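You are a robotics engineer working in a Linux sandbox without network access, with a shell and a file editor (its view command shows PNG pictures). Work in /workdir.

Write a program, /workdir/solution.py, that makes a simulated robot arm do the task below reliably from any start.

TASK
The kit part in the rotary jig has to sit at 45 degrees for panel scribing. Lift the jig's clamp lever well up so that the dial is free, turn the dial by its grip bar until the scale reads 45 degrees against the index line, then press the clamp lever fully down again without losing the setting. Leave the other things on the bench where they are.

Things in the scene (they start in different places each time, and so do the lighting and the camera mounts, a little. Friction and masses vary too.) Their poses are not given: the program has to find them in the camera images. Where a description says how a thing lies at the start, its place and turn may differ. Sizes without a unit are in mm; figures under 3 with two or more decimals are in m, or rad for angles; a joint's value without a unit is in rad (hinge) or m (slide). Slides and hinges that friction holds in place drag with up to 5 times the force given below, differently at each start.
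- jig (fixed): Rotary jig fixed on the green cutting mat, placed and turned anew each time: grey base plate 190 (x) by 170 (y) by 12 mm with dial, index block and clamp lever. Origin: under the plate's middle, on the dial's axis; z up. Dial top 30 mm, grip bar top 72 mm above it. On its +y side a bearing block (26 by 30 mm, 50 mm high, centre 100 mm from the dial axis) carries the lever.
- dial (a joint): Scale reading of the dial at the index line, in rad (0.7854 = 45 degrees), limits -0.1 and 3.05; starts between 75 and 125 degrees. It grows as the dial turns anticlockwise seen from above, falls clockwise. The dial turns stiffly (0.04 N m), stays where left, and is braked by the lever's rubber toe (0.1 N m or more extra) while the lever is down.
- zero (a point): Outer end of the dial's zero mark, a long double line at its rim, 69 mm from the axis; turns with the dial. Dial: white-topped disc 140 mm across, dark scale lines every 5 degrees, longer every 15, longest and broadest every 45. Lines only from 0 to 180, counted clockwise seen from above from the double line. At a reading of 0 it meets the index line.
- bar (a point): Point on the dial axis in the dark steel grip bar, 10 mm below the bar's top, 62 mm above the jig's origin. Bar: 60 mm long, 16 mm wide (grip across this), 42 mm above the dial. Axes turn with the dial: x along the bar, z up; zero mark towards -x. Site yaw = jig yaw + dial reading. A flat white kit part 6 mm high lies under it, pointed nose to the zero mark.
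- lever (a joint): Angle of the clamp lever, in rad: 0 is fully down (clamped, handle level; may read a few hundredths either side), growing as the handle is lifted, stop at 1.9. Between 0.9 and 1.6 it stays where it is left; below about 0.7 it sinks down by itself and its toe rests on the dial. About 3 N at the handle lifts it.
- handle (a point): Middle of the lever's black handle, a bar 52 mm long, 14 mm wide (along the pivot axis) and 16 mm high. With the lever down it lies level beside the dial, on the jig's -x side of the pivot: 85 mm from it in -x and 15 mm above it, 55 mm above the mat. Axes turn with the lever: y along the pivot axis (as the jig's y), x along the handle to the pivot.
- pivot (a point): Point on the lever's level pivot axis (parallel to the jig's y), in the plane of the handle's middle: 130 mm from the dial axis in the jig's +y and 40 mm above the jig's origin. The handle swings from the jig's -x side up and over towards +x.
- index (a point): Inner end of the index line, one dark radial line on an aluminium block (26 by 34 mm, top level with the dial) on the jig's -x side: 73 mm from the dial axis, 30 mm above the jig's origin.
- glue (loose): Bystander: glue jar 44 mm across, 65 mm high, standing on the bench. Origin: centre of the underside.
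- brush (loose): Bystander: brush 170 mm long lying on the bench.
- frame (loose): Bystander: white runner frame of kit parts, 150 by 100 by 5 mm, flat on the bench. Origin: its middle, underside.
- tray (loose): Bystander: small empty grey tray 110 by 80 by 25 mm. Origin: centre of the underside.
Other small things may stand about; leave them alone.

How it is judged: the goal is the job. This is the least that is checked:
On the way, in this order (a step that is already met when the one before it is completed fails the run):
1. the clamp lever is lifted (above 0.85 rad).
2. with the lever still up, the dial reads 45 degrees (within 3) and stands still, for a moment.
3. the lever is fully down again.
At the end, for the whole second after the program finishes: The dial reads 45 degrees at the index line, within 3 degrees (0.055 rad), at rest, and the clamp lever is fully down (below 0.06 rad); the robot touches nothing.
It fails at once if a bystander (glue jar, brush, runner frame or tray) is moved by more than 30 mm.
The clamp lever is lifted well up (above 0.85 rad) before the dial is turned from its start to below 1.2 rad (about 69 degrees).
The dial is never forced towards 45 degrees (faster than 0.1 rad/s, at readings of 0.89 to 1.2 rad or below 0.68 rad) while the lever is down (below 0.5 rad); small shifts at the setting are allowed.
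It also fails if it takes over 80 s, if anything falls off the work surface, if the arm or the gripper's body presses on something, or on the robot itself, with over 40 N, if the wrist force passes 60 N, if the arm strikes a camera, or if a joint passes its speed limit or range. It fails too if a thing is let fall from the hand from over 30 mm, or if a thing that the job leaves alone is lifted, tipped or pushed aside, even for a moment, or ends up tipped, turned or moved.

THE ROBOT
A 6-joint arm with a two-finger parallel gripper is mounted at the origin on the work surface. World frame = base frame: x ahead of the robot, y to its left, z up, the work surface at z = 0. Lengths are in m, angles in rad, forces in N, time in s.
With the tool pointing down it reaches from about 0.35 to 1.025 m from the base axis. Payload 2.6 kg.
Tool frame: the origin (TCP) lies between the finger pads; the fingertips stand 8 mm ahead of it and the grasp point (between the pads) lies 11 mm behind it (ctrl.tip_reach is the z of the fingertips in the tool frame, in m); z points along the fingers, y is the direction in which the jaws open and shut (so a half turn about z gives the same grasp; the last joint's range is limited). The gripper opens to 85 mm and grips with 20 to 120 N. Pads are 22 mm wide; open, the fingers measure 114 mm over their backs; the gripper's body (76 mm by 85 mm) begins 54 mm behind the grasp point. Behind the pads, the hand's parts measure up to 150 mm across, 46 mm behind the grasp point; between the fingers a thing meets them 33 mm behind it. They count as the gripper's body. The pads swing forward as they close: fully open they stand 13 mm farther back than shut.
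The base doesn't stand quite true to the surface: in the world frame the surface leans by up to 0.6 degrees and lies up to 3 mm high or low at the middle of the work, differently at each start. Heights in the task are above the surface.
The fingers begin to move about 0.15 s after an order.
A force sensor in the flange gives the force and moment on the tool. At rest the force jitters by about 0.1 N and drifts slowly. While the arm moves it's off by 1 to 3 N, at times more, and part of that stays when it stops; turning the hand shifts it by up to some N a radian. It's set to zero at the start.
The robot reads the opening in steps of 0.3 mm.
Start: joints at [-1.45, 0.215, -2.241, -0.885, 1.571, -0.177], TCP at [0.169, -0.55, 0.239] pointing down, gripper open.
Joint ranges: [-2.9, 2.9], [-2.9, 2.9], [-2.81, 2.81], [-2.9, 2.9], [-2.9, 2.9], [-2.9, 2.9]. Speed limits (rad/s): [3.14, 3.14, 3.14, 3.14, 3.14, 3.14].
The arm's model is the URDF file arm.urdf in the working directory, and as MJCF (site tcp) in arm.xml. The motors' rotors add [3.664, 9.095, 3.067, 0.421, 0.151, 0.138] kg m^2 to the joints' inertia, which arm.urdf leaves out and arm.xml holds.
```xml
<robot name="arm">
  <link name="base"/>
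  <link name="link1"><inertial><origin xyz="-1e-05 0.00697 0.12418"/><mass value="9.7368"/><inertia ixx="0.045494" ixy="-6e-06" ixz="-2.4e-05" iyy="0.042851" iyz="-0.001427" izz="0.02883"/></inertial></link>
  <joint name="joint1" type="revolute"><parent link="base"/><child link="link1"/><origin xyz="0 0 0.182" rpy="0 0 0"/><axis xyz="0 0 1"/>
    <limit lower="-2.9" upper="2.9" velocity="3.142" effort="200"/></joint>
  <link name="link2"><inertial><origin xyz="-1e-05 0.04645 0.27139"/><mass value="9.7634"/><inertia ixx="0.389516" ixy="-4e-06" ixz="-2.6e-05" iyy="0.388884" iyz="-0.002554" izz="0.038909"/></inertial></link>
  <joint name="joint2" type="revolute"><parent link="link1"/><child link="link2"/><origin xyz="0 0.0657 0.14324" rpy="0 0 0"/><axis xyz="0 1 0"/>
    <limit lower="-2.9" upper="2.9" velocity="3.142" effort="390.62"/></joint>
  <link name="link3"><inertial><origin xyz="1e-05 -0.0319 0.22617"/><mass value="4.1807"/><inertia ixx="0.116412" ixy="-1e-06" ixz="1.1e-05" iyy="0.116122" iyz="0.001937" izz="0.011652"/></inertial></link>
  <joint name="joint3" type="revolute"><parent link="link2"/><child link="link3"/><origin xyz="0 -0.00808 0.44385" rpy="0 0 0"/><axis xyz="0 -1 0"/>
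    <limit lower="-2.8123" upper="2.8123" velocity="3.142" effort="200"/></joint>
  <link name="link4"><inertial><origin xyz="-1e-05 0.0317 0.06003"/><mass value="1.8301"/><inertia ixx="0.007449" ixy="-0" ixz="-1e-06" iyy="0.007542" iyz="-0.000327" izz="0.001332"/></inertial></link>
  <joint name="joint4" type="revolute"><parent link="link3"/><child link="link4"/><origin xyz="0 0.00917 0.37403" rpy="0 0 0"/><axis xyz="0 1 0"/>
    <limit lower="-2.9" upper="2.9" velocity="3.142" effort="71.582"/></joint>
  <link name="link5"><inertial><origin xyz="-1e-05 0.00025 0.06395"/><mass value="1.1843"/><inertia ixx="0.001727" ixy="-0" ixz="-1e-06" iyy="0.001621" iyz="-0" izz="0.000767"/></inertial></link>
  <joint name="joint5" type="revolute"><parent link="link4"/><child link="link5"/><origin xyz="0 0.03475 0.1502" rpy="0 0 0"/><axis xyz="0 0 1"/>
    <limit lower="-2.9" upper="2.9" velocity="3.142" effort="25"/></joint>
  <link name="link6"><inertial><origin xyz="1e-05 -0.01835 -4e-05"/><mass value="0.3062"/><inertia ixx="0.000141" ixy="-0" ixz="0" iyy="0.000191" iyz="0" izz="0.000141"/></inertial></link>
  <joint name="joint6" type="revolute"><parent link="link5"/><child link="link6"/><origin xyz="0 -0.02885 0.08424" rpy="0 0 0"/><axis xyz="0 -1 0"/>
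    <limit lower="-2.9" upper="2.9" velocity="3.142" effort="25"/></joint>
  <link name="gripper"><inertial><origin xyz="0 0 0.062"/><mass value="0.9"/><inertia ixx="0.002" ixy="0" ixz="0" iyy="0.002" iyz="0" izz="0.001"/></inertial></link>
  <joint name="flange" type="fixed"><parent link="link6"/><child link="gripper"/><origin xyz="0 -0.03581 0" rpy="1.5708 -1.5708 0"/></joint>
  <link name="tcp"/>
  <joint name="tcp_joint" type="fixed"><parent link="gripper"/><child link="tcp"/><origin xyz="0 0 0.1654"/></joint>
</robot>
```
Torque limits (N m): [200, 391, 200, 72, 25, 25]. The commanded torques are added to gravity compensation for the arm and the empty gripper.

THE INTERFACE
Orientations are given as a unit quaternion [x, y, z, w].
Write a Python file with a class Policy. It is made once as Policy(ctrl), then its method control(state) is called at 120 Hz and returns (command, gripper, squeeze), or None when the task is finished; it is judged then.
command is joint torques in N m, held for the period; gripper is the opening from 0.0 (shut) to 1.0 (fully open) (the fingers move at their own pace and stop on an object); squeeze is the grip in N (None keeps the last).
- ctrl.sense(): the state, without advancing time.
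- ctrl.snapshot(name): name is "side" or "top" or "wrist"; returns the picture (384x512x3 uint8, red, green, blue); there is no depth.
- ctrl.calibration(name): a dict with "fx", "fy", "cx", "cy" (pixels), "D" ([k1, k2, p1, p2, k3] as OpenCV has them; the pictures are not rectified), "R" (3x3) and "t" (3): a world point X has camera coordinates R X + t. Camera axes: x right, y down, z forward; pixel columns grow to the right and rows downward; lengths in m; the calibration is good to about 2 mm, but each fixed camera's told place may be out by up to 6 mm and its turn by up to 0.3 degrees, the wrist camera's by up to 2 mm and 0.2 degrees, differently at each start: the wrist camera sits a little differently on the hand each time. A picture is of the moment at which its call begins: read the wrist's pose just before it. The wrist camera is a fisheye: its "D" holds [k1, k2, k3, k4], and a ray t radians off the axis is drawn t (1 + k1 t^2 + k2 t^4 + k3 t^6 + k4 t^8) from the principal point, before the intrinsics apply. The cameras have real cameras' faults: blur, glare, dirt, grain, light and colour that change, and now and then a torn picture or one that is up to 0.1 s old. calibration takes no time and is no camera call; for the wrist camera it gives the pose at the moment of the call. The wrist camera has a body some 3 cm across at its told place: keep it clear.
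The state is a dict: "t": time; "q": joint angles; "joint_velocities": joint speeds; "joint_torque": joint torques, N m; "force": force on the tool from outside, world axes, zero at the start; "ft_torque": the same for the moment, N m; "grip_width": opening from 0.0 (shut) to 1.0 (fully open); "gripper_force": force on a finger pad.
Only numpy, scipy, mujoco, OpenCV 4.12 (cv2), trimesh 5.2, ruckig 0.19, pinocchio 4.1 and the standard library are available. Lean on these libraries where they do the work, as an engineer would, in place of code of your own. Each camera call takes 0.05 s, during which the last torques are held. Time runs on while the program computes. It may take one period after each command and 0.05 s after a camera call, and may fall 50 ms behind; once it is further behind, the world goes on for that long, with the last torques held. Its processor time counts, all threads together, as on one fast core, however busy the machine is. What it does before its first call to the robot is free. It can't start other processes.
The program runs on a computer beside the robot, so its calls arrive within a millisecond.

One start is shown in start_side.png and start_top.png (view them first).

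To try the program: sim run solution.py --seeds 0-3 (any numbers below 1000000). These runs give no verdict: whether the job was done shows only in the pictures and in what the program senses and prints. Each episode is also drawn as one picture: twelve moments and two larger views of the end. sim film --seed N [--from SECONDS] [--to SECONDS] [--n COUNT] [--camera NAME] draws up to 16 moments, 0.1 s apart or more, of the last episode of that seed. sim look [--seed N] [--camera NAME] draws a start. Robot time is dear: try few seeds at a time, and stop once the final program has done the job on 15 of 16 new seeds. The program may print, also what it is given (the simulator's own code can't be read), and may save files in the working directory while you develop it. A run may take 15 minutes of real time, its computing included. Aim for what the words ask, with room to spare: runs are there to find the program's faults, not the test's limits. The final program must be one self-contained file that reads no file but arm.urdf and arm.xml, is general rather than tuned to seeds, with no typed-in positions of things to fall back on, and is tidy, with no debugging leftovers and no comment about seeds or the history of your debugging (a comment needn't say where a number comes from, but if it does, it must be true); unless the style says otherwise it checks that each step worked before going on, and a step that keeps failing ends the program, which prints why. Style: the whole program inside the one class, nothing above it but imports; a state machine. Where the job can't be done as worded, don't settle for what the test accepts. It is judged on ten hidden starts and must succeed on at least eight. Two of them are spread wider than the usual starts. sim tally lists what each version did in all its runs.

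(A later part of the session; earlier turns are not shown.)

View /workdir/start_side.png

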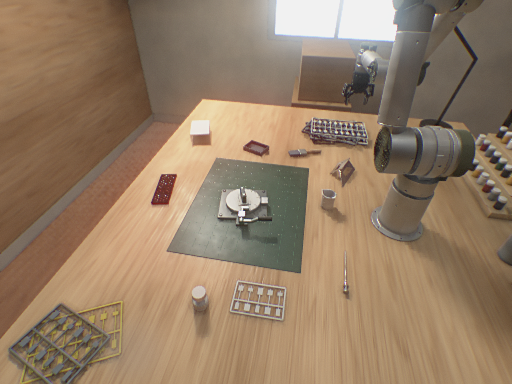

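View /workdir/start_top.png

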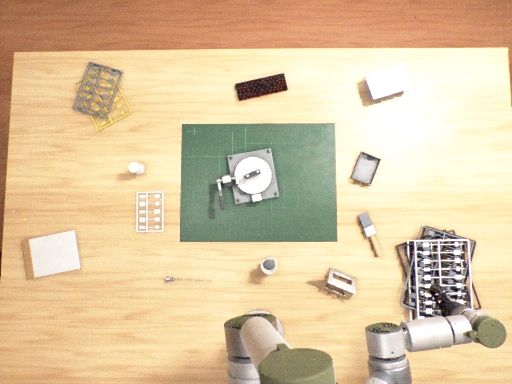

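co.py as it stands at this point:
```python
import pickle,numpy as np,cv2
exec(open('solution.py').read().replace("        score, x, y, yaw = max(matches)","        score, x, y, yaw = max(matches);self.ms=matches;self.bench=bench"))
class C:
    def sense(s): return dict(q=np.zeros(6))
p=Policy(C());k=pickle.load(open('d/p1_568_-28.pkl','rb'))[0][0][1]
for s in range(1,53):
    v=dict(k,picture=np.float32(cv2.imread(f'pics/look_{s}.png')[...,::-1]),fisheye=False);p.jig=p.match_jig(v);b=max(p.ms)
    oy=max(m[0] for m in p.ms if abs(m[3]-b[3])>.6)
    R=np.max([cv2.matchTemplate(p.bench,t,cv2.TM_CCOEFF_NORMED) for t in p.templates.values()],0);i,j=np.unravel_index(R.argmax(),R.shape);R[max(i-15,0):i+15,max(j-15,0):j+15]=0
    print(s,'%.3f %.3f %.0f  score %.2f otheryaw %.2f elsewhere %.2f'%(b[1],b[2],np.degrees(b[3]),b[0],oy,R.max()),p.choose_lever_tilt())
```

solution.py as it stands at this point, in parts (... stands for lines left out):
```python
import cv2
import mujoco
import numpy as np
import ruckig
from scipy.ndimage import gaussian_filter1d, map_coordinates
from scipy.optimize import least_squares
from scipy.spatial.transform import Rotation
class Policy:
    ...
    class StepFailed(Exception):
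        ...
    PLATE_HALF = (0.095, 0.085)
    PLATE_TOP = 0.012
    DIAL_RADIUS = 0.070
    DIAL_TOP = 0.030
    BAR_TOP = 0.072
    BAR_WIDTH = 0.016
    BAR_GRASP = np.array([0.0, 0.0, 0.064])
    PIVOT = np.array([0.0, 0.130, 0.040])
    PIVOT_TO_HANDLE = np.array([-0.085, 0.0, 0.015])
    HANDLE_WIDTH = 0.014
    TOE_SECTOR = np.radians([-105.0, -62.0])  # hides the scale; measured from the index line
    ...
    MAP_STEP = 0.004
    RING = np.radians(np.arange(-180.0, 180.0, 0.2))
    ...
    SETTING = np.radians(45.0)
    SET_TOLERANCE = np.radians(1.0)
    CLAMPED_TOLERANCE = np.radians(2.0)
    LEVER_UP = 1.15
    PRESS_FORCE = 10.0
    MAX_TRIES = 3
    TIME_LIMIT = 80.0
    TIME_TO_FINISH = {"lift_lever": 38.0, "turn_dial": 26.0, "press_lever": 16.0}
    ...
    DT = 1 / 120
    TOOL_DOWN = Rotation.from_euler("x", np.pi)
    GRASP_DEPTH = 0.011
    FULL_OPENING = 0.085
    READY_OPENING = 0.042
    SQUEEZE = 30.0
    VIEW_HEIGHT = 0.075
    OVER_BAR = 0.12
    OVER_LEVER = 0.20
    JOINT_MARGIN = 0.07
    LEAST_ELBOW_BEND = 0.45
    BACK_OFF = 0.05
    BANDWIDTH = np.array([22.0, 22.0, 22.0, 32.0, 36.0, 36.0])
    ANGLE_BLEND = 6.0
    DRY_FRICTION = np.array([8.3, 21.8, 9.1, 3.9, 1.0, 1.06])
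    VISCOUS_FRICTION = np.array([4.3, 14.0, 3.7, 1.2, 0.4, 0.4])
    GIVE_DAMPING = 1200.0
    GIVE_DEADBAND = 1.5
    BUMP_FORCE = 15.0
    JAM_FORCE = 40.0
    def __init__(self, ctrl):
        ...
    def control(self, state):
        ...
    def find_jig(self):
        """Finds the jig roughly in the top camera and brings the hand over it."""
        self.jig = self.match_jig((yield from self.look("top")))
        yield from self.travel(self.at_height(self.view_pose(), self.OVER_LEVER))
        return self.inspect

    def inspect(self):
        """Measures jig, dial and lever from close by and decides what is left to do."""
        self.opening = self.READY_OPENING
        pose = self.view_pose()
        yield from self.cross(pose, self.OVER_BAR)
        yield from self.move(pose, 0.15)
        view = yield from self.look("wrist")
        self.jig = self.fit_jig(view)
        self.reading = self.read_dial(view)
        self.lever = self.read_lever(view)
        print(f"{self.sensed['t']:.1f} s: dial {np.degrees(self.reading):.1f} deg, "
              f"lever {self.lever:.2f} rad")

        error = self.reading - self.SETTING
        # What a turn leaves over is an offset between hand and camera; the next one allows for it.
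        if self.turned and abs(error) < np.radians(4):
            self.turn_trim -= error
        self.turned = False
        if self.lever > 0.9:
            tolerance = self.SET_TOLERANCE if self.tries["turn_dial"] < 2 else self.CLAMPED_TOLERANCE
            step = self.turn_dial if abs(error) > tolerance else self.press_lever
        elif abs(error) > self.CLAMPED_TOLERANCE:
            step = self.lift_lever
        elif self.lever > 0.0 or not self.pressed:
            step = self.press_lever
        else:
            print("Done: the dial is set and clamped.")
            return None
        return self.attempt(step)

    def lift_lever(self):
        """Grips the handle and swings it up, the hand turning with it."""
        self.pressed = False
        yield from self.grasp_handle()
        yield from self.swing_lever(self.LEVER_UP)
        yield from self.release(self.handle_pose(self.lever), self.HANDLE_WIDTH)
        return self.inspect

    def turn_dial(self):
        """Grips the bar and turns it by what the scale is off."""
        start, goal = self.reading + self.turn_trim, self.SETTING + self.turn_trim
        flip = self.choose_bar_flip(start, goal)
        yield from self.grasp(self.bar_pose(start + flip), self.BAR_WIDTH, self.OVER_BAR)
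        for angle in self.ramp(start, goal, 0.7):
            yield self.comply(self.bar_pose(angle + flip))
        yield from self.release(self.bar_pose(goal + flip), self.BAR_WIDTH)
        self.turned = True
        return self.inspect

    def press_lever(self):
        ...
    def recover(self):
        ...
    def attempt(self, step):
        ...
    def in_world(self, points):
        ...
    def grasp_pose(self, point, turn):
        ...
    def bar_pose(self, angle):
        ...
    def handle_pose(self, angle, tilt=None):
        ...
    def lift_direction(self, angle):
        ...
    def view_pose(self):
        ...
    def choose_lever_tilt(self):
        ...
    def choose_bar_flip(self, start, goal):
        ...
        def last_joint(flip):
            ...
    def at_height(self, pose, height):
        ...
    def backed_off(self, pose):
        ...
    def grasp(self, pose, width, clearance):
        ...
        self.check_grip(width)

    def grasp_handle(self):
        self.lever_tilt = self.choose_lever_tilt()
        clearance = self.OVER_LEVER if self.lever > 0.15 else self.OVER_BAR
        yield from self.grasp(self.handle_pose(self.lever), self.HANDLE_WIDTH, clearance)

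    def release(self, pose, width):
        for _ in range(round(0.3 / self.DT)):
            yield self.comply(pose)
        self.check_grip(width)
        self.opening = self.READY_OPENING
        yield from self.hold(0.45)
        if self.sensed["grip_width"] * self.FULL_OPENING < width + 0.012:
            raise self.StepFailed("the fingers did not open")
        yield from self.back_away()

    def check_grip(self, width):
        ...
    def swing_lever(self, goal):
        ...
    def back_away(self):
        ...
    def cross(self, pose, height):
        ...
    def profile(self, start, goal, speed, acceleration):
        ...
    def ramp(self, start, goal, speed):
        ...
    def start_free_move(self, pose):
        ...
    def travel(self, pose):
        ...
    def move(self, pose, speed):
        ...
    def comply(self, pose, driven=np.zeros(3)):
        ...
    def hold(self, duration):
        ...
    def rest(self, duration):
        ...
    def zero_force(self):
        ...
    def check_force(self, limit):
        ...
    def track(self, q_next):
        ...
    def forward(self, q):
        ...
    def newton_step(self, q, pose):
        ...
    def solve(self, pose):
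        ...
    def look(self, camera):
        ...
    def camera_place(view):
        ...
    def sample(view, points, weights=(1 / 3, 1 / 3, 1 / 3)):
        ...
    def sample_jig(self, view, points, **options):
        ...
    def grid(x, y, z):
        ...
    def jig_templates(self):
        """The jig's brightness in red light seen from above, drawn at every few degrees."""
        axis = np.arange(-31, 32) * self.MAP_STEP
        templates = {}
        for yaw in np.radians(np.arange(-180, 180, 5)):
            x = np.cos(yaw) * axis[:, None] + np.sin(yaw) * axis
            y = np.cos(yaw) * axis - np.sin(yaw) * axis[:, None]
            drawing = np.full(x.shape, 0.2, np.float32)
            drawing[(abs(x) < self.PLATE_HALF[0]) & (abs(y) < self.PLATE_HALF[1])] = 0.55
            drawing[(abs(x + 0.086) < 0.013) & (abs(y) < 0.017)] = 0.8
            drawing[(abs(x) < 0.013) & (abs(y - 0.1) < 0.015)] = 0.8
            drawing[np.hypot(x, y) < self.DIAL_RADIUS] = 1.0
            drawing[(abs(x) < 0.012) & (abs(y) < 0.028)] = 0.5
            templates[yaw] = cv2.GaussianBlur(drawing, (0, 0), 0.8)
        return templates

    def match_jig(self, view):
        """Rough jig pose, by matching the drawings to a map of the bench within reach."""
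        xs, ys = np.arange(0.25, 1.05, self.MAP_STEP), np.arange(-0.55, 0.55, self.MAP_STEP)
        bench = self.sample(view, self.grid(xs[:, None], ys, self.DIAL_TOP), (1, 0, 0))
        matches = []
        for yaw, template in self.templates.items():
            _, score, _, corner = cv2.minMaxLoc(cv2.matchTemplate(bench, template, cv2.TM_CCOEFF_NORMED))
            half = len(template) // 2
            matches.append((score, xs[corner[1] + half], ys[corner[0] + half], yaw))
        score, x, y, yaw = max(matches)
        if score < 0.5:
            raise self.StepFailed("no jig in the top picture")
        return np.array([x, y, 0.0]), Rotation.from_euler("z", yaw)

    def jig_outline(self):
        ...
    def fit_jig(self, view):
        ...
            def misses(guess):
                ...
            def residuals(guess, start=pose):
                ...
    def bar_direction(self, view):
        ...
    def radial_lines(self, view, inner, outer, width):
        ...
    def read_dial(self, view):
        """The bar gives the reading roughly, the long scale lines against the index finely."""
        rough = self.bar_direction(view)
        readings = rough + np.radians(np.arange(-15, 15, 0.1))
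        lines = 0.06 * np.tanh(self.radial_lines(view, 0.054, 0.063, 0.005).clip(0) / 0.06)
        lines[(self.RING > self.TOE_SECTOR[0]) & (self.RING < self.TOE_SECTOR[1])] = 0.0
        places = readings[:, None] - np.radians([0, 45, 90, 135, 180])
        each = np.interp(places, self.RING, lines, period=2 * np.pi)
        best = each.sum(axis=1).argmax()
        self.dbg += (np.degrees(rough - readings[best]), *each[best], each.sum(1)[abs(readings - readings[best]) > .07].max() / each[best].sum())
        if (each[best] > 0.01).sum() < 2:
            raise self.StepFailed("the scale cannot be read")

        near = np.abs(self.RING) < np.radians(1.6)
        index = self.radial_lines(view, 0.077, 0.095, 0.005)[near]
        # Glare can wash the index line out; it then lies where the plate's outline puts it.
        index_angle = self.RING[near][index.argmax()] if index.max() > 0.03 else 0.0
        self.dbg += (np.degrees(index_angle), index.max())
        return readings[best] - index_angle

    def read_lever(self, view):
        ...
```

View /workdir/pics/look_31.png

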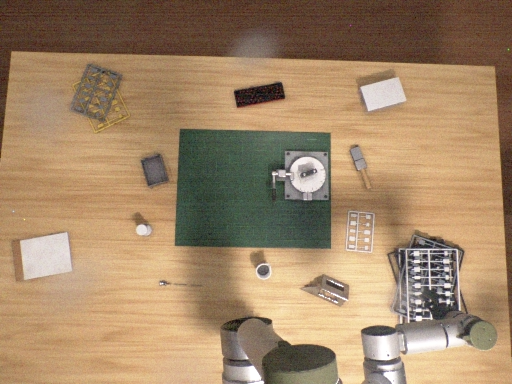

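```bash
cd /workdir; cat > co.py <<'E'
import pickle,numpy as np,cv2
src=open('solution.py').read().replace("        score, x, y, yaw = max(matches)","        score, x, y, yaw = max(matches);self.ms=matches;self.bench=bench")
class C:
    def sense(s): return dict(q=np.zeros(6))
k=pickle.load(open('d/p1_568_-28.pkl','rb'))[0][0][1];ref={}
for name,new in (('red','(1, 0, 0))'),('blue','(0, 0, 1))'),('green','(0, 1, 0))'),('b-r','(-.4, 0, 1.4))')):
  exec(src.replace("(1, 0, 0))",new));p=Policy(C());o=[]
  for s in range(1,53):
    v=dict(k,picture=np.float32(cv2.imread(f'pics/look_{s}.png')[...,::-1]),fisheye=False);p.jig=p.match_jig(v);b=max(p.ms);ref.setdefault(s,b)
    oy=max(m[0] for m in p.ms if abs(m[3]-b[3])>.6)
    R=np.max([cv2.matchTemplate(p.bench,t,cv2.TM_CCOEFF_NORMED) for t in p.templates.values()],0);i,j=np.unravel_index(R.argmax(),R.shape);R[max(i-15,0):i+15,max(j-15,0):j+15]=0
    o.append([b[0],b[0]-oy,b[0]-R.max(),-abs(b[3]-ref[s][3]),-R.max()])
  o=np.array(o);print(name,o.min(0).round(3),o.argmin(0)+1,np.median(o,0).round(3))
E
python co.py
```

```text
red [ 0.66   0.01   0.128 -0.    -0.572] [31 31 31  1 10] [ 0.916  0.058  0.39   0.    -0.518]
blue [ 0.831  0.03   0.124 -0.087 -0.743] [47 38 14 49 14] [ 0.901  0.061  0.349  0.    -0.545]
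green [ 0.729  0.018  0.163 -0.087 -0.65 ] [31 31 47 39 10] [ 0.875  0.057  0.343  0.    -0.517]
b-r [ 0.823  0.029  0.082 -0.087 -0.779] [41 38 14 38 14] [ 0.893  0.063  0.306  0.    -0.568]
```

```bash
cd /workdir; sed -i "s/for name,new in .*/for name,new,rg in (('mix','(.4,0,.6))','-180, 180'),('mix90','(.4,0,.6))','-85, 90'),('mix60','(.4,0,.6))','-60, 61')):/; s/src.replace(\"(1, 0, 0))\",new)/src.replace(\"(1, 0, 0))\",new).replace('-180, 180',rg)/" co.py; python co.py
```

```text
mix [ 0.785  0.025  0.201 -0.    -0.662] [31 31 47  1 14] [ 0.909  0.06   0.379  0.    -0.519]
mix90 [ 0.785  0.041  0.221 -0.    -0.639] [31 31 47  1 14] [ 0.909  0.083  0.387  0.    -0.515]
mix60 [ 0.785  0.041  0.221 -0.    -0.639] [31 31 47  1 14] [ 0.909  0.084  0.389  0.    -0.508]
```

```bash
cd /workdir; python - <<'E'
exec(open('ed.py').read())
rep("(1, 0, 0))","(0.4, 0, 0.6))")
rep("np.arange(-180, 180, 5)","np.arange(-85, 90, 5)")
rep('''"""The jig's brightness in red light seen from above, drawn at every few degrees."""''','''"""The jig on its mat from above, at every 5 degrees with the index towards the robot."""''')
rep("score < 0.5","score < 0.65")
s=''.join(l for l in s.splitlines(True) if 'self.dbg' not in l)
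rep("""        # What a turn leaves over is an offset between hand and camera; the next one allows for it.
""","""        # What a turn leaves over is an offset of hand to camera, which the next turn allows for.
""")
rep('''"""Finds the jig roughly in the top camera and brings the hand over it."""
        self.jig = self.match_jig((yield from self.look("top")))''','''"""Finds the jig roughly in the top camera and brings the hand over it."""
        view = yield from self.look("top")
        self.jig = self.match_jig(view)''')
rep("""        rough_""" if False else """        lines = 0.06 * np.tanh(self.radial_lines(view, 0.054, 0.063, 0.005).clip(0) / 0.06)
""","""        lines = self.radial_lines(view, 0.054, 0.063, 0.005).clip(0)
        lines = 0.06 * np.tanh(lines / 0.06)  # so that no single shadow outvotes the lines
""")
rep("""    def release(self, pose, width):
""","""    def release(self, pose, width):
        \"\"\"Lets the strain in the grip ease, opens the fingers and backs away.\"\"\"
""")
rep("""    def turn_dial""","""    def turn_dial""")
save()
E
cat solution.py; awk 'length>100' solution.py | wc -l; python clr.py | grep -c Done
```

```text
import cv2
import mujoco
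import numpy as np
import ruckig
from scipy.ndimage import gaussian_filter1d, map_coordinates
from scipy.optimize import least_squares
from scipy.spatial.transform import Rotation


class Policy:
    """Unclamps the rotary jig, sets its dial to 45 degrees and clamps it again.

    A state machine: find_jig -> inspect, which looks at the jig with the wrist camera and
    picks lift_lever, turn_dial, press_lever or the end. Each of those returns to inspect.
    A state is a generator that yields one command per period and returns the next state.
    Poses are (position, Rotation) pairs in the world frame; units are m, rad, N and s.
    """

    class StepFailed(Exception):
        """A step did not work; the machine backs away and tries again."""

    # The jig, in its own frame.
    PLATE_HALF = (0.095, 0.085)
    PLATE_TOP = 0.012
    DIAL_RADIUS = 0.070
    DIAL_TOP = 0.030
    BAR_TOP = 0.072
    BAR_WIDTH = 0.016
    BAR_GRASP = np.array([0.0, 0.0, 0.064])
    PIVOT = np.array([0.0, 0.130, 0.040])
    PIVOT_TO_HANDLE = np.array([-0.085, 0.0, 0.015])
    HANDLE_WIDTH = 0.014
    TOE_SECTOR = np.radians([-105.0, -62.0])  # hides the scale; measured from the index line

    # Vision.
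    MAP_STEP = 0.004
    RING = np.radians(np.arange(-180.0, 180.0, 0.2))

    # The job.
    SETTING = np.radians(45.0)
    SET_TOLERANCE = np.radians(1.0)
    CLAMPED_TOLERANCE = np.radians(2.0)
    LEVER_UP = 1.15
    PRESS_FORCE = 10.0
    MAX_TRIES = 3
    TIME_LIMIT = 80.0
    TIME_TO_FINISH = {"lift_lever": 38.0, "turn_dial": 26.0, "press_lever": 16.0}

    # The robot.
    DT = 1 / 120
    TOOL_DOWN = Rotation.from_euler("x", np.pi)
    GRASP_DEPTH = 0.011
    FULL_OPENING = 0.085
    READY_OPENING = 0.042
    SQUEEZE = 30.0
    VIEW_HEIGHT = 0.075
    OVER_BAR = 0.12
    OVER_LEVER = 0.20
    JOINT_MARGIN = 0.07
    LEAST_ELBOW_BEND = 0.45
    BACK_OFF = 0.05
    BANDWIDTH = np.array([22.0, 22.0, 22.0, 32.0, 36.0, 36.0])
    ANGLE_BLEND = 6.0
    DRY_FRICTION = np.array([8.3, 21.8, 9.1, 3.9, 1.0, 1.06])
    VISCOUS_FRICTION = np.array([4.3, 14.0, 3.7, 1.2, 0.4, 0.4])
    GIVE_DAMPING = 1200.0
    GIVE_DEADBAND = 1.5
    BUMP_FORCE = 15.0
    JAM_FORCE = 40.0

    def __init__(self, ctrl):
        self.ctrl = ctrl
        self.model = mujoco.MjModel.from_xml_path("arm.xml")
        self.model.opt.gravity[:] = 0.0  # the robot compensates gravity itself
        self.data = mujoco.MjData(self.model)
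        self.templates = self.jig_templates()

        self.sensed = ctrl.sense()
        self.q_ref = np.array(self.sensed["q"])
        self.q_blend = self.q_ref.copy()
        self.v_ref = np.zeros(6)
        self.error_sum = np.zeros(6)
        self.force_zero = np.zeros(3)
        self.force = np.zeros(3)
        self.give = np.zeros(3)
        self.opening = self.FULL_OPENING

        self.jig = None
        self.reading = None
        self.lever = 0.0
        self.lever_tilt = None
        self.pressed = False
        self.turned = False
        self.turn_trim = 0.0
        self.tries = dict.fromkeys(self.TIME_TO_FINISH, 0)
        self.failures = []
        self.state = self.find_jig
        self.activity = self.state()

    def control(self, state):
        self.sensed = state
        self.force += 0.4 * (state["force"] - self.force_zero - self.force)
        while True:
            try:
                return next(self.activity), self.opening / self.FULL_OPENING, self.SQUEEZE
            except StopIteration as finished:
                self.state = finished.value
            except self.StepFailed as failure:
                print(f"{self.state.__name__} failed: {failure}.")
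                self.failures.append(failure)
                self.state = self.recover if len(self.failures) <= self.MAX_TRIES + 1 else None
            if self.state is None:
                return None
            self.activity = self.state()

    # ---------------------------------------------------------------- states

    def find_jig(self):
        """Finds the jig roughly in the top camera and brings the hand over it."""
        view = yield from self.look("top")
        self.jig = self.match_jig(view)
        yield from self.travel(self.at_height(self.view_pose(), self.OVER_LEVER))
        return self.inspect

    def inspect(self):
        """Measures jig, dial and lever from close by and decides what is left to do."""
        self.opening = self.READY_OPENING
        pose = self.view_pose()
        yield from self.cross(pose, self.OVER_BAR)
        yield from self.move(pose, 0.15)
        view = yield from self.look("wrist")
        self.jig = self.fit_jig(view)
        self.reading = self.read_dial(view)
        self.lever = self.read_lever(view)
        print(f"{self.sensed['t']:.1f} s: dial {np.degrees(self.reading):.1f} deg, "
              f"lever {self.lever:.2f} rad")

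        error = self.reading - self.SETTING
        # What a turn leaves over is an offset of hand to camera, which the next turn allows for.
        if self.turned and abs(error) < np.radians(4):
            self.turn_trim -= error
        self.turned = False
        if self.lever > 0.9:
            tolerance = self.SET_TOLERANCE if self.tries["turn_dial"] < 2 else self.CLAMPED_TOLERANCE
            step = self.turn_dial if abs(error) > tolerance else self.press_lever
        elif abs(error) > self.CLAMPED_TOLERANCE:
            step = self.lift_lever
        elif self.lever > 0.0 or not self.pressed:
            step = self.press_lever
        else:
            print("Done: the dial is set and clamped.")
            return None
        return self.attempt(step)

    def lift_lever(self):
        """Grips the handle and swings it up, the hand turning with it."""
        self.pressed = False
        yield from self.grasp_handle()
        yield from self.swing_lever(self.LEVER_UP)
        yield from self.release(self.handle_pose(self.lever), self.HANDLE_WIDTH)
        return self.inspect

    def turn_dial(self):
        """Grips the bar and turns it by what the scale is off."""
        start, goal = self.reading + self.turn_trim, self.SETTING + self.turn_trim
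        flip = self.choose_bar_flip(start, goal)
        yield from self.grasp(self.bar_pose(start + flip), self.BAR_WIDTH, self.OVER_BAR)
        for angle in self.ramp(start, goal, 0.7):
            yield self.comply(self.bar_pose(angle + flip))
        yield from self.release(self.bar_pose(goal + flip), self.BAR_WIDTH)
        self.turned = True
        return self.inspect

    def press_lever(self):
        """Swings the handle down and presses until the toe is felt bearing on the dial."""
        yield from self.grasp_handle()
        drag = yield from self.swing_lever(min(self.lever, 0.08))
        for angle in self.ramp(self.lever, -0.2, 0.1):
            if self.force @ self.lift_direction(angle) > max(drag, 0.0) + self.PRESS_FORCE:
                break
            yield self.comply(self.handle_pose(angle), self.lift_direction(angle))
        else:
            raise self.StepFailed("the lever's stop was not felt")
        yield from self.release(self.handle_pose(angle), self.HANDLE_WIDTH)
        if angle > 0.06:
            raise self.StepFailed(f"the lever stuck at {angle:.2f} rad")
        self.lever, self.pressed = 0.0, True
        return self.inspect

    def recover(self):
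        """Lets go, backs clear of the jig and looks again, unless steps keep failing."""
        self.opening = self.READY_OPENING
        yield from self.rest(0.8)
        yield from self.back_away()
        if len(self.failures) > self.MAX_TRIES:
            print(f"Gave up after {len(self.failures)} failed steps; the last: {self.failures[-1]}.")
            return None
        return self.find_jig if self.jig is None else self.inspect

    def attempt(self, step):
        """The step as the next state, or the end if it keeps failing or time is too short."""
        name = step.__name__
        self.tries[name] += 1
        if self.tries[name] > self.MAX_TRIES:
            print(f"Gave up: {name} was tried {self.MAX_TRIES} times and the job is not done.")
        elif self.sensed["t"] + self.TIME_TO_FINISH[name] > self.TIME_LIMIT:
            print(f"Gave up: {name} is needed, but too little time is left.")
        else:
            return step
        return None

    # ---------------------------------------------------------------- hand poses

    def in_world(self, points):
        return self.jig[0] + self.jig[1].apply(points)

    def grasp_pose(self, point, turn):
        """TCP pose with the grasp point at a jig point, turned from pointing down."""
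        rotation = self.jig[1] * turn * self.TOOL_DOWN
        return self.in_world(point) + rotation.apply([0, 0, self.GRASP_DEPTH]), rotation

    def bar_pose(self, angle):
        return self.grasp_pose(self.BAR_GRASP, Rotation.from_euler("z", angle))

    def handle_pose(self, angle, tilt=None):
        tilt = self.lever_tilt if tilt is None else tilt
        point = self.PIVOT + Rotation.from_euler("y", angle).apply(self.PIVOT_TO_HANDLE)
        return self.grasp_pose(point, Rotation.from_euler("y", angle + tilt))

    def lift_direction(self, angle):
        arm = Rotation.from_euler("y", angle).apply(self.PIVOT_TO_HANDLE)
        return self.jig[1].apply(np.cross([0, 1, 0], arm) / np.linalg.norm(arm))

    def view_pose(self):
        """Hand pointing down with the wrist camera over the dial, as near as reach allows.

        After a failure the view is taken from a little to one side, which moves any glare.
        """
        side = (0.0, -0.03, 0.03)[len(self.failures) % 3]
        tcp, hand = self.forward(self.sensed["q"])
        camera = hand.inv().apply(self.camera_place(self.ctrl.calibration("wrist")) - tcp)
        rotation = self.jig[1] * self.TOOL_DOWN
        for share in (1.0, 0.75, 0.5, 0.25, 0.0):
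            height = self.VIEW_HEIGHT + (1 - share) * 0.045
            position = self.in_world([0, side, height]) - share * rotation.apply([*camera[:2], 0])
            if self.solve((position, rotation)) is not None:
                return position, rotation
        raise self.StepFailed("the jig is out of reach")

    def choose_lever_tilt(self):
        """The hand's lean on the level handle: near upright, as far as reach allows."""
        for tilt in (-0.1, 0.0, -0.2, 0.1, -0.3, 0.2, -0.4, 0.3):
            swing = [self.handle_pose(angle, tilt) for angle in (-0.1, 0.3, 0.7, self.LEVER_UP)]
            swing += [self.at_height(self.backed_off(swing[0]), self.OVER_BAR),
                      self.at_height(self.backed_off(swing[-1]), self.OVER_LEVER),
                      self.backed_off(swing[0]), self.backed_off(swing[-1])]
            if all(self.solve(pose) is not None for pose in swing):
                return tilt
        raise self.StepFailed("the lever is out of reach")

    def choose_bar_flip(self, start, goal):
        """Of the two equal grasps on the bar, the one that turns the last joint less."""
        def last_joint(flip):
            ends = [self.solve(self.bar_pose(angle + flip)) for angle in (start, goal)]
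            return max(np.inf if q is None else abs(q[5]) for q in ends)
        return min((0.0, -np.pi), key=last_joint)

    def at_height(self, pose, height):
        return np.r_[pose[0][:2], self.jig[0][2] + height], pose[1]

    def backed_off(self, pose):
        return pose[0] - pose[1].apply([0, 0, self.BACK_OFF]), pose[1]

    # ---------------------------------------------------------------- handling

    def grasp(self, pose, width, clearance):
        """Comes in along the fingers, shuts them slowly and lets the thing centre the hand."""
        yield from self.cross(self.backed_off(pose), clearance)
        yield from self.move(self.backed_off(pose), 0.2)
        yield from self.move(pose, 0.08)
        yield from self.zero_force()
        self.give = np.zeros(3)
        for opening in np.arange(width + 0.009, width - 0.003, -0.012 * self.DT):
            self.opening = opening
            yield self.comply(pose)
        self.opening = 0.0
        for _ in range(round(0.4 / self.DT)):
            yield self.comply(pose)
        self.check_grip(width)

    def grasp_handle(self):
        self.lever_tilt = self.choose_lever_tilt()
        clearance = self.OVER_LEVER if self.lever > 0.15 else self.OVER_BAR
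        yield from self.grasp(self.handle_pose(self.lever), self.HANDLE_WIDTH, clearance)

    def release(self, pose, width):
        """Lets the strain in the grip ease, opens the fingers and backs away."""
        for _ in range(round(0.3 / self.DT)):
            yield self.comply(pose)
        self.check_grip(width)
        self.opening = self.READY_OPENING
        yield from self.hold(0.45)
        if self.sensed["grip_width"] * self.FULL_OPENING < width + 0.012:
            raise self.StepFailed("the fingers did not open")
        yield from self.back_away()

    def check_grip(self, width):
        held = self.sensed["grip_width"] * self.FULL_OPENING
        if abs(held - width) > 0.005:
            raise self.StepFailed(f"the fingers hold {held * 1e3:.0f} mm, not {width * 1e3:.0f} mm")

    def swing_lever(self, goal):
        """Carries the gripped handle along its arc; returns the force along it near the end."""
        drags = []
        for angle in self.ramp(self.lever, goal, 0.6):
            self.lever, direction = angle, self.lift_direction(angle)
            drags.append(self.force @ direction)
            yield self.comply(self.handle_pose(angle), direction)
        return np.median(drags[-60:])

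    def back_away(self):
        """Draws the fingers back; from a raised lever the hand then climbs over it."""
        pose = self.forward(self.q_ref)
        if self.jig is None or pose[0][2] > self.jig[0][2] + self.OVER_LEVER:
            return
        pose = self.backed_off(pose)
        yield from self.move(pose, 0.15)
        if pose[0][2] > self.jig[0][2] + self.OVER_BAR + 0.02:
            yield from self.cross(self.view_pose(), self.OVER_LEVER)

    def cross(self, pose, height):
        """Goes to a point over the pose, no lower than the given height on the way."""
        here = self.forward(self.q_ref)
        if here[0][2] < self.jig[0][2] + height - 0.02:
            yield from self.move(self.at_height(here, height), 0.25)
        yield from self.move(self.at_height(pose, height), 0.3)

    # ---------------------------------------------------------------- motion

    def profile(self, start, goal, speed, acceleration):
        """Positions, one per period, of a jerk-limited move from rest to rest."""
        count = len(start)
        request, trajectory = ruckig.InputParameter(count), ruckig.Trajectory(count)
        request.current_position, request.target_position = list(start), list(goal)
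        request.max_velocity = [speed] * count
        request.max_acceleration = [acceleration] * count
        request.max_jerk = [8 * acceleration] * count
        request.synchronization = ruckig.Synchronization.Phase
< truncated lines 349-361 >
...f.force_zero, self.force = self.force_zero + self.force, np.zeros(3)
        return goal

    def travel(self, pose):
        """Long move in joint space."""
        for q in self.profile(self.q_ref, self.start_free_move(pose), 1.4, 2.5):
            self.check_force(self.BUMP_FORCE)
            yield self.track(q)

    def move(self, pose, speed):
        """Straight move, slowed if the joints have far to go."""
        joint_way = np.abs(self.start_free_move(pose) - self.q_ref).max()
        start, rotation = self.forward(self.q_ref)
        shift, turn = pose[0] - start, (pose[1] * rotation.inv()).as_rotvec()
        way = np.linalg.norm(shift)
        rate = 1 / max(way / speed, joint_way / 1.4, 0.05)
        acceleration = 1 / max(way / 0.8, joint_way / 2.6, 0.005)
        for (share,) in self.profile([0.0], [1.0], rate, acceleration):
            self.check_force(self.BUMP_FORCE)
            waypoint = start + share * shift, Rotation.from_rotvec(share * turn) * rotation
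            yield self.track(self.newton_step(self.q_ref, waypoint))

    def comply(self, pose, driven=np.zeros(3)):
        """Tracks a pose but gives way to force, except along the driven direction."""
        self.check_force(self.JAM_FORCE)
        push = self.force - driven * (driven @ self.force)
        size = np.linalg.norm(push)
        if size > self.GIVE_DEADBAND:
            self.give += push * (1 - self.GIVE_DEADBAND / size) * self.DT / self.GIVE_DAMPING
        if np.linalg.norm(self.give) > 0.012:
            raise self.StepFailed("the hand was drawn off its path")
        return self.track(self.newton_step(self.q_ref, (pose[0] + self.give, pose[1])))

    def hold(self, duration):
        for _ in range(round(duration / self.DT)):
            yield self.track(self.q_ref)

    def rest(self, duration):
        """Damps the arm and leaves it to its own friction, so that pauses do no harm."""
        for _ in range(round(duration / self.DT)):
            self.q_ref = self.q_blend = np.array(self.sensed["q"])
            self.v_ref, self.error_sum = np.zeros(6), np.zeros(6)
            yield self.track(self.q_ref)

    def zero_force(self):
        yield from self.hold(0.15)
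        readings = []
        for torque in self.hold(0.1):
            readings.append(self.sensed["force"])
            yield torque
        self.force_zero, self.force = np.mean(readings, axis=0), np.zeros(3)

    def check_force(self, limit):
        if np.linalg.norm(self.force) > limit:
            raise self.StepFailed(f"met a force of {np.linalg.norm(self.force):.0f} N")

    def track(self, q_next):
        """Computed-torque PID with friction feed-forward, to reach q_next in one period.

        The joints are springy and stiff feedback on the measured angles makes them ring, so
        quick changes of angle are taken from the joint speeds instead.
        """
        q, v, w = self.sensed["q"], self.sensed["joint_velocities"], self.BANDWIDTH
        self.q_blend = self.q_blend + v * self.DT / 2
        self.q_blend += self.ANGLE_BLEND * self.DT * (q - self.q_blend)
        error = self.q_ref - self.q_blend
        self.q_blend += v * self.DT / 2
        v_next = (q_next - self.q_ref) / self.DT
        feed = np.clip((v_next - self.v_ref) / self.DT, -3.0, 3.0)
        self.error_sum = np.clip(self.error_sum + error * self.DT, -0.002, 0.002)
        self.data.qpos[:], self.data.qvel[:] = q, v
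        mujoco.mj_forward(self.model, self.data)
        torque = np.zeros(6)
        wanted = feed + w**2 * error + 1.7 * w * (self.v_ref - v) + 0.12 * w**3 * self.error_sum
        mujoco.mj_mulM(self.model, self.data, torque, wanted)
        torque += self.data.qfrc_bias + self.VISCOUS_FRICTION * v_next
        torque += 0.9 * self.DRY_FRICTION * np.tanh(v_next / 0.004)
        self.q_ref, self.v_ref = q_next, v_next
        return torque

    # ---------------------------------------------------------------- kinematics

    def forward(self, q):
        self.data.qpos[:] = q
        mujoco.mj_kinematics(self.model, self.data)
        site = self.data.site("tcp")
        return site.xpos.copy(), Rotation.from_matrix(site.xmat.reshape(3, 3))

    def newton_step(self, q, pose):
        position, rotation = self.forward(q)
        mujoco.mj_comPos(self.model, self.data)
        jacobian = np.zeros((6, 6))
        mujoco.mj_jacSite(self.model, self.data, jacobian[:3], jacobian[3:], self.data.site("tcp").id)
        error = np.r_[pose[0] - position, (pose[1] * rotation.inv()).as_rotvec()]
        step = np.linalg.solve(jacobian, error)
        return q + step / max(1.0, np.abs(step).max() / 0.5)

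    def solve(self, pose):
        """Elbow-up joint angles for a pose, or None if they are not well inside the ranges."""
        heading = np.arctan2(pose[0][1], pose[0][0])
        jaws = pose[1].apply([0, -1, 0])
        twist = (heading - np.arctan2(-jaws[0], jaws[1]) + np.pi) % (2 * np.pi) - np.pi
        q = np.array([heading, 0.3, -2.3, -1.0, np.pi / 2, twist])
        for _ in range(20):
            q, previous = self.newton_step(q, pose), q
            if np.abs(q - previous).max() < 1e-4:
                inside = np.abs(q) < self.model.jnt_range[:, 1] - self.JOINT_MARGIN
                return q if inside.all() and q[2] < -self.LEAST_ELBOW_BEND else None
        return None

    # ---------------------------------------------------------------- vision

    def look(self, camera):
        """A still view: the median of three pictures, which drops torn ones and some grain."""
        yield from self.hold(0.15)
        yield from self.rest(0.2)
        view = dict(self.ctrl.calibration(camera), fisheye=camera == "wrist")
        pictures = []
        for _ in range(3):
            pictures.append(self.ctrl.snapshot(camera))
            yield np.zeros(6)
        view["picture"] = np.median(np.float32(pictures), axis=0)
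        return view

    @staticmethod
    def camera_place(view):
        return -view["R"].T @ view["t"]

    @staticmethod
    def sample(view, points, weights=(1 / 3, 1 / 3, 1 / 3)):
        """Brightness, as the given mix of red, green and blue, seen at world points."""
        intrinsics = np.array([[view["fx"], 0, view["cx"]], [0, view["fy"], view["cy"]], [0, 0, 1]])
        in_camera = points.reshape(-1, 1, 3) @ view["R"].T + view["t"]
        project = cv2.fisheye.projectPoints if view["fisheye"] else cv2.projectPoints
        pixels = project(in_camera, np.zeros(3), np.zeros(3), intrinsics, np.asarray(view["D"]))[0]
        grey = view["picture"] @ np.float32(weights)
        values = map_coordinates(grey, pixels.reshape(-1, 2).T[::-1], order=1, mode="nearest")
        return values.reshape(points.shape[:-1])

    def sample_jig(self, view, points, **options):
        return self.sample(view, self.in_world(points.reshape(-1, 3)).reshape(points.shape), **options)

    @staticmethod
    def grid(x, y, z):
        return np.stack(np.broadcast_arrays(x, y, z), axis=-1)

    def jig_templates(self):
        """The jig on its mat from above, at every 5 degrees with the index towards the robot."""
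        axis = np.arange(-31, 32) * self.MAP_STEP
        templates = {}
        for yaw in np.radians(np.arange(-85, 90, 5)):
            x = np.cos(yaw) * axis[:, None] + np.sin(yaw) * axis
            y = np.cos(yaw) * axis - np.sin(yaw) * axis[:, None]
            drawing = np.full(x.shape, 0.2, np.float32)
            drawing[(abs(x) < self.PLATE_HALF[0]) & (abs(y) < self.PLATE_HALF[1])] = 0.55
            drawing[(abs(x + 0.086) < 0.013) & (abs(y) < 0.017)] = 0.8
            drawing[(abs(x) < 0.013) & (abs(y - 0.1) < 0.015)] = 0.8
            drawing[np.hypot(x, y) < self.DIAL_RADIUS] = 1.0
            drawing[(abs(x) < 0.012) & (abs(y) < 0.028)] = 0.5
            templates[yaw] = cv2.GaussianBlur(drawing, (0, 0), 0.8)
        return templates

    def match_jig(self, view):
        """Rough jig pose, by matching the drawings to a map of the bench within reach."""
        xs, ys = np.arange(0.25, 1.05, self.MAP_STEP), np.arange(-0.55, 0.55, self.MAP_STEP)
        bench = self.sample(view, self.grid(xs[:, None], ys, self.DIAL_TOP), (0.4, 0, 0.6))
        matches = []
        for yaw, template in self.templates.items():
            _, score, _, corner = cv2.minMaxLoc(cv2.matchTemplate(bench, template, cv2.TM_CCOEFF_NORMED))
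            half = len(template) // 2
            matches.append((score, xs[corner[1] + half], ys[corner[0] + half], yaw))
        score, x, y, yaw = max(matches)
        if score < 0.65:
            raise self.StepFailed("no jig in the top picture")
        return np.array([x, y, 0.0]), Rotation.from_euler("z", yaw)

    def jig_outline(self):
        """Points and outward normals on the dial's rim and on the plate's open edges."""
        angles = np.radians(np.r_[-165:66:3, 120:166:3])
        rim_normals = self.grid(np.cos(angles), np.sin(angles), 0.0)
        points, normals = [rim_normals * self.DIAL_RADIUS + [0, 0, self.DIAL_TOP]], [rim_normals]
        along = np.r_[np.linspace(-0.9, -0.45, 12), np.linspace(0.45, 0.9, 12)]
        half_x, half_y = self.PLATE_HALF
        for side in (-1.0, 1.0):
            points += [self.grid(side * half_x, along * half_y, self.PLATE_TOP),
                       self.grid(along * half_x, side * half_y, self.PLATE_TOP)]
            normals += [np.tile([side, 0, 0], (len(along), 1)), np.tile([0, side, 0], (len(along), 1))]
        return np.vstack(points), np.vstack(normals), len(angles)

    def fit_jig(self, view):
        """Fits the outline to the bright-to-dark edges near it, rim first, ever more narrowly."""
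        all_points, all_normals, rim_count = self.jig_outline()
        eye = self.camera_place(view)
        pose = np.r_[self.jig[0], self.jig[1].as_rotvec()[2]]
        for reach, count in ((0.018, rim_count), (0.008, None), (0.004, None), (0.003, None)):
            points, normals = all_points[:count], all_normals[:count]
            offsets = np.arange(-reach - 0.002, reach + 0.002, 0.0004)
            lines = points[:, None] + normals[:, None] * offsets[:, None]
            lines = lines @ Rotation.from_euler("z", pose[3]).as_matrix().T + pose[:3]
            slope = gaussian_filter1d(self.sample(view, lines, (0.6, 0.1, 0.3)), 3.0, order=1)
            rays = lines[np.arange(len(lines)), 5 + slope[:, 5:-5].argmin(axis=1)] - eye

            def misses(guess):
                seen = eye + rays * ((guess[2] + points[:, 2] - eye[2]) / rays[:, 2])[:, None]
                seen = Rotation.from_euler("z", -guess[3]).apply(seen - guess[:3])
                return ((seen - points) * normals).sum(axis=1)

            def residuals(guess, start=pose):
                return np.r_[misses(guess), (guess - start) * [0, 0, 0.1, 0.02]]

            pose = least_squares(residuals, pose, loss="cauchy", f_scale=reach / 5,
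                                 x_scale=[1, 1, 3, 10], max_nfev=20).x
        on_edge = np.abs(misses(pose)) < 0.0015
        if on_edge[:rim_count].mean() < 0.6 or on_edge[rim_count:].mean() < 0.45 or abs(pose[2]) > 0.015:
            raise self.StepFailed("the jig's outline does not fit the wrist picture")
        return pose[:3], Rotation.from_euler("z", pose[3])

    def bar_direction(self, view):
        """The reading at which the bar's top shows darkest against the dial beside it."""
        angles = np.radians(np.arange(-5.0, 175.0, 0.5))[:, None, None]
        along, across = np.linspace(-0.028, 0.028, 15)[:, None], np.array([-0.01, -0.006, 0.006, 0.01])
        points = self.grid(along * np.cos(angles) - across * np.sin(angles),
                           along * np.sin(angles) + across * np.cos(angles), self.BAR_TOP)
        darkness = np.log(self.sample_jig(view, points) + 10).mean(axis=1) @ [1, -2, -2, 1]
        return angles.flat[gaussian_filter1d(darkness, 2, mode="wrap").argmax()]

    def radial_lines(self, view, inner, outer, width):
        """How much of a dark radial line shows at each of RING's angles from the jig's -x."""
        radii = np.linspace(inner, outer, 9)[:, None]
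        ring = self.grid(-radii * np.cos(self.RING), -radii * np.sin(self.RING), self.DIAL_TOP)
        shift = round(width / inner / (self.RING[1] - self.RING[0]))
        light = np.log(self.sample_jig(view, ring).mean(axis=0) + 10)
        light = gaussian_filter1d(light, shift / 4, mode="wrap")
        left, right = np.roll(light, shift), np.roll(light, -shift)
        return (left + right) / 2 - light - 0.25 * np.abs(left - right)

    def read_dial(self, view):
        """The bar gives the reading roughly, the long scale lines against the index finely."""
        rough = self.bar_direction(view)
        readings = rough + np.radians(np.arange(-15, 15, 0.1))
        lines = self.radial_lines(view, 0.054, 0.063, 0.005).clip(0)
        lines = 0.06 * np.tanh(lines / 0.06)  # so that no single shadow outvotes the lines
        lines[(self.RING > self.TOE_SECTOR[0]) & (self.RING < self.TOE_SECTOR[1])] = 0.0
        places = readings[:, None] - np.radians([0, 45, 90, 135, 180])
        each = np.interp(places, self.RING, lines, period=2 * np.pi)
        best = each.sum(axis=1).argmax()
        if (each[best] > 0.01).sum() < 2:
            raise self.StepFailed("the scale cannot be read")

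        near = np.abs(self.RING) < np.radians(1.6)
        index = self.radial_lines(view, 0.077, 0.095, 0.005)[near]
        # Glare can wash the index line out; it then lies where the plate's outline puts it.
        index_angle = self.RING[near][index.argmax()] if index.max() > 0.03 else 0.0
        return readings[best] - index_angle

    def read_lever(self, view):
        """The lever's angle: as it was left, unless the handle stands out better elsewhere."""
        angles = np.arange(-0.08, 1.9, 0.02)
        turns = Rotation.from_euler("y", angles)
        middles, axes = self.PIVOT + turns.apply(self.PIVOT_TO_HANDLE), turns.apply([1, 0, 0])
        eye = self.jig[1].inv().apply(self.camera_place(view) - self.jig[0])
        across = np.cross(axes, middles - eye)
        across /= np.linalg.norm(across, axis=1, keepdims=True)
        points = (middles[:, None, None]
                  + axes[:, None, None] * np.linspace(-0.02, 0.02, 9)[:, None, None]
                  + across[:, None, None] * np.array([-0.015, -0.003, 0.003, 0.015])[:, None])
        colours = np.log(np.stack([self.sample_jig(view, points, weights=w) for w in np.eye(3)], -1) + 10)
        on_handle = colours[:, :, 1:3].mean(axis=2, keepdims=True)
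        contrast = np.linalg.norm(colours[:, :, [0, 3]] - on_handle, axis=-1).min(axis=2)
        contrast = gaussian_filter1d(np.median(contrast, axis=1), 1)
        as_left = contrast[np.abs(angles - self.lever) < 0.09].max()
        if contrast.max() < 0.1:
            raise self.StepFailed("the lever's handle cannot be seen")
        return self.lever if as_left > 0.6 * contrast.max() else angles[contrast.argmax()]
9
54
```

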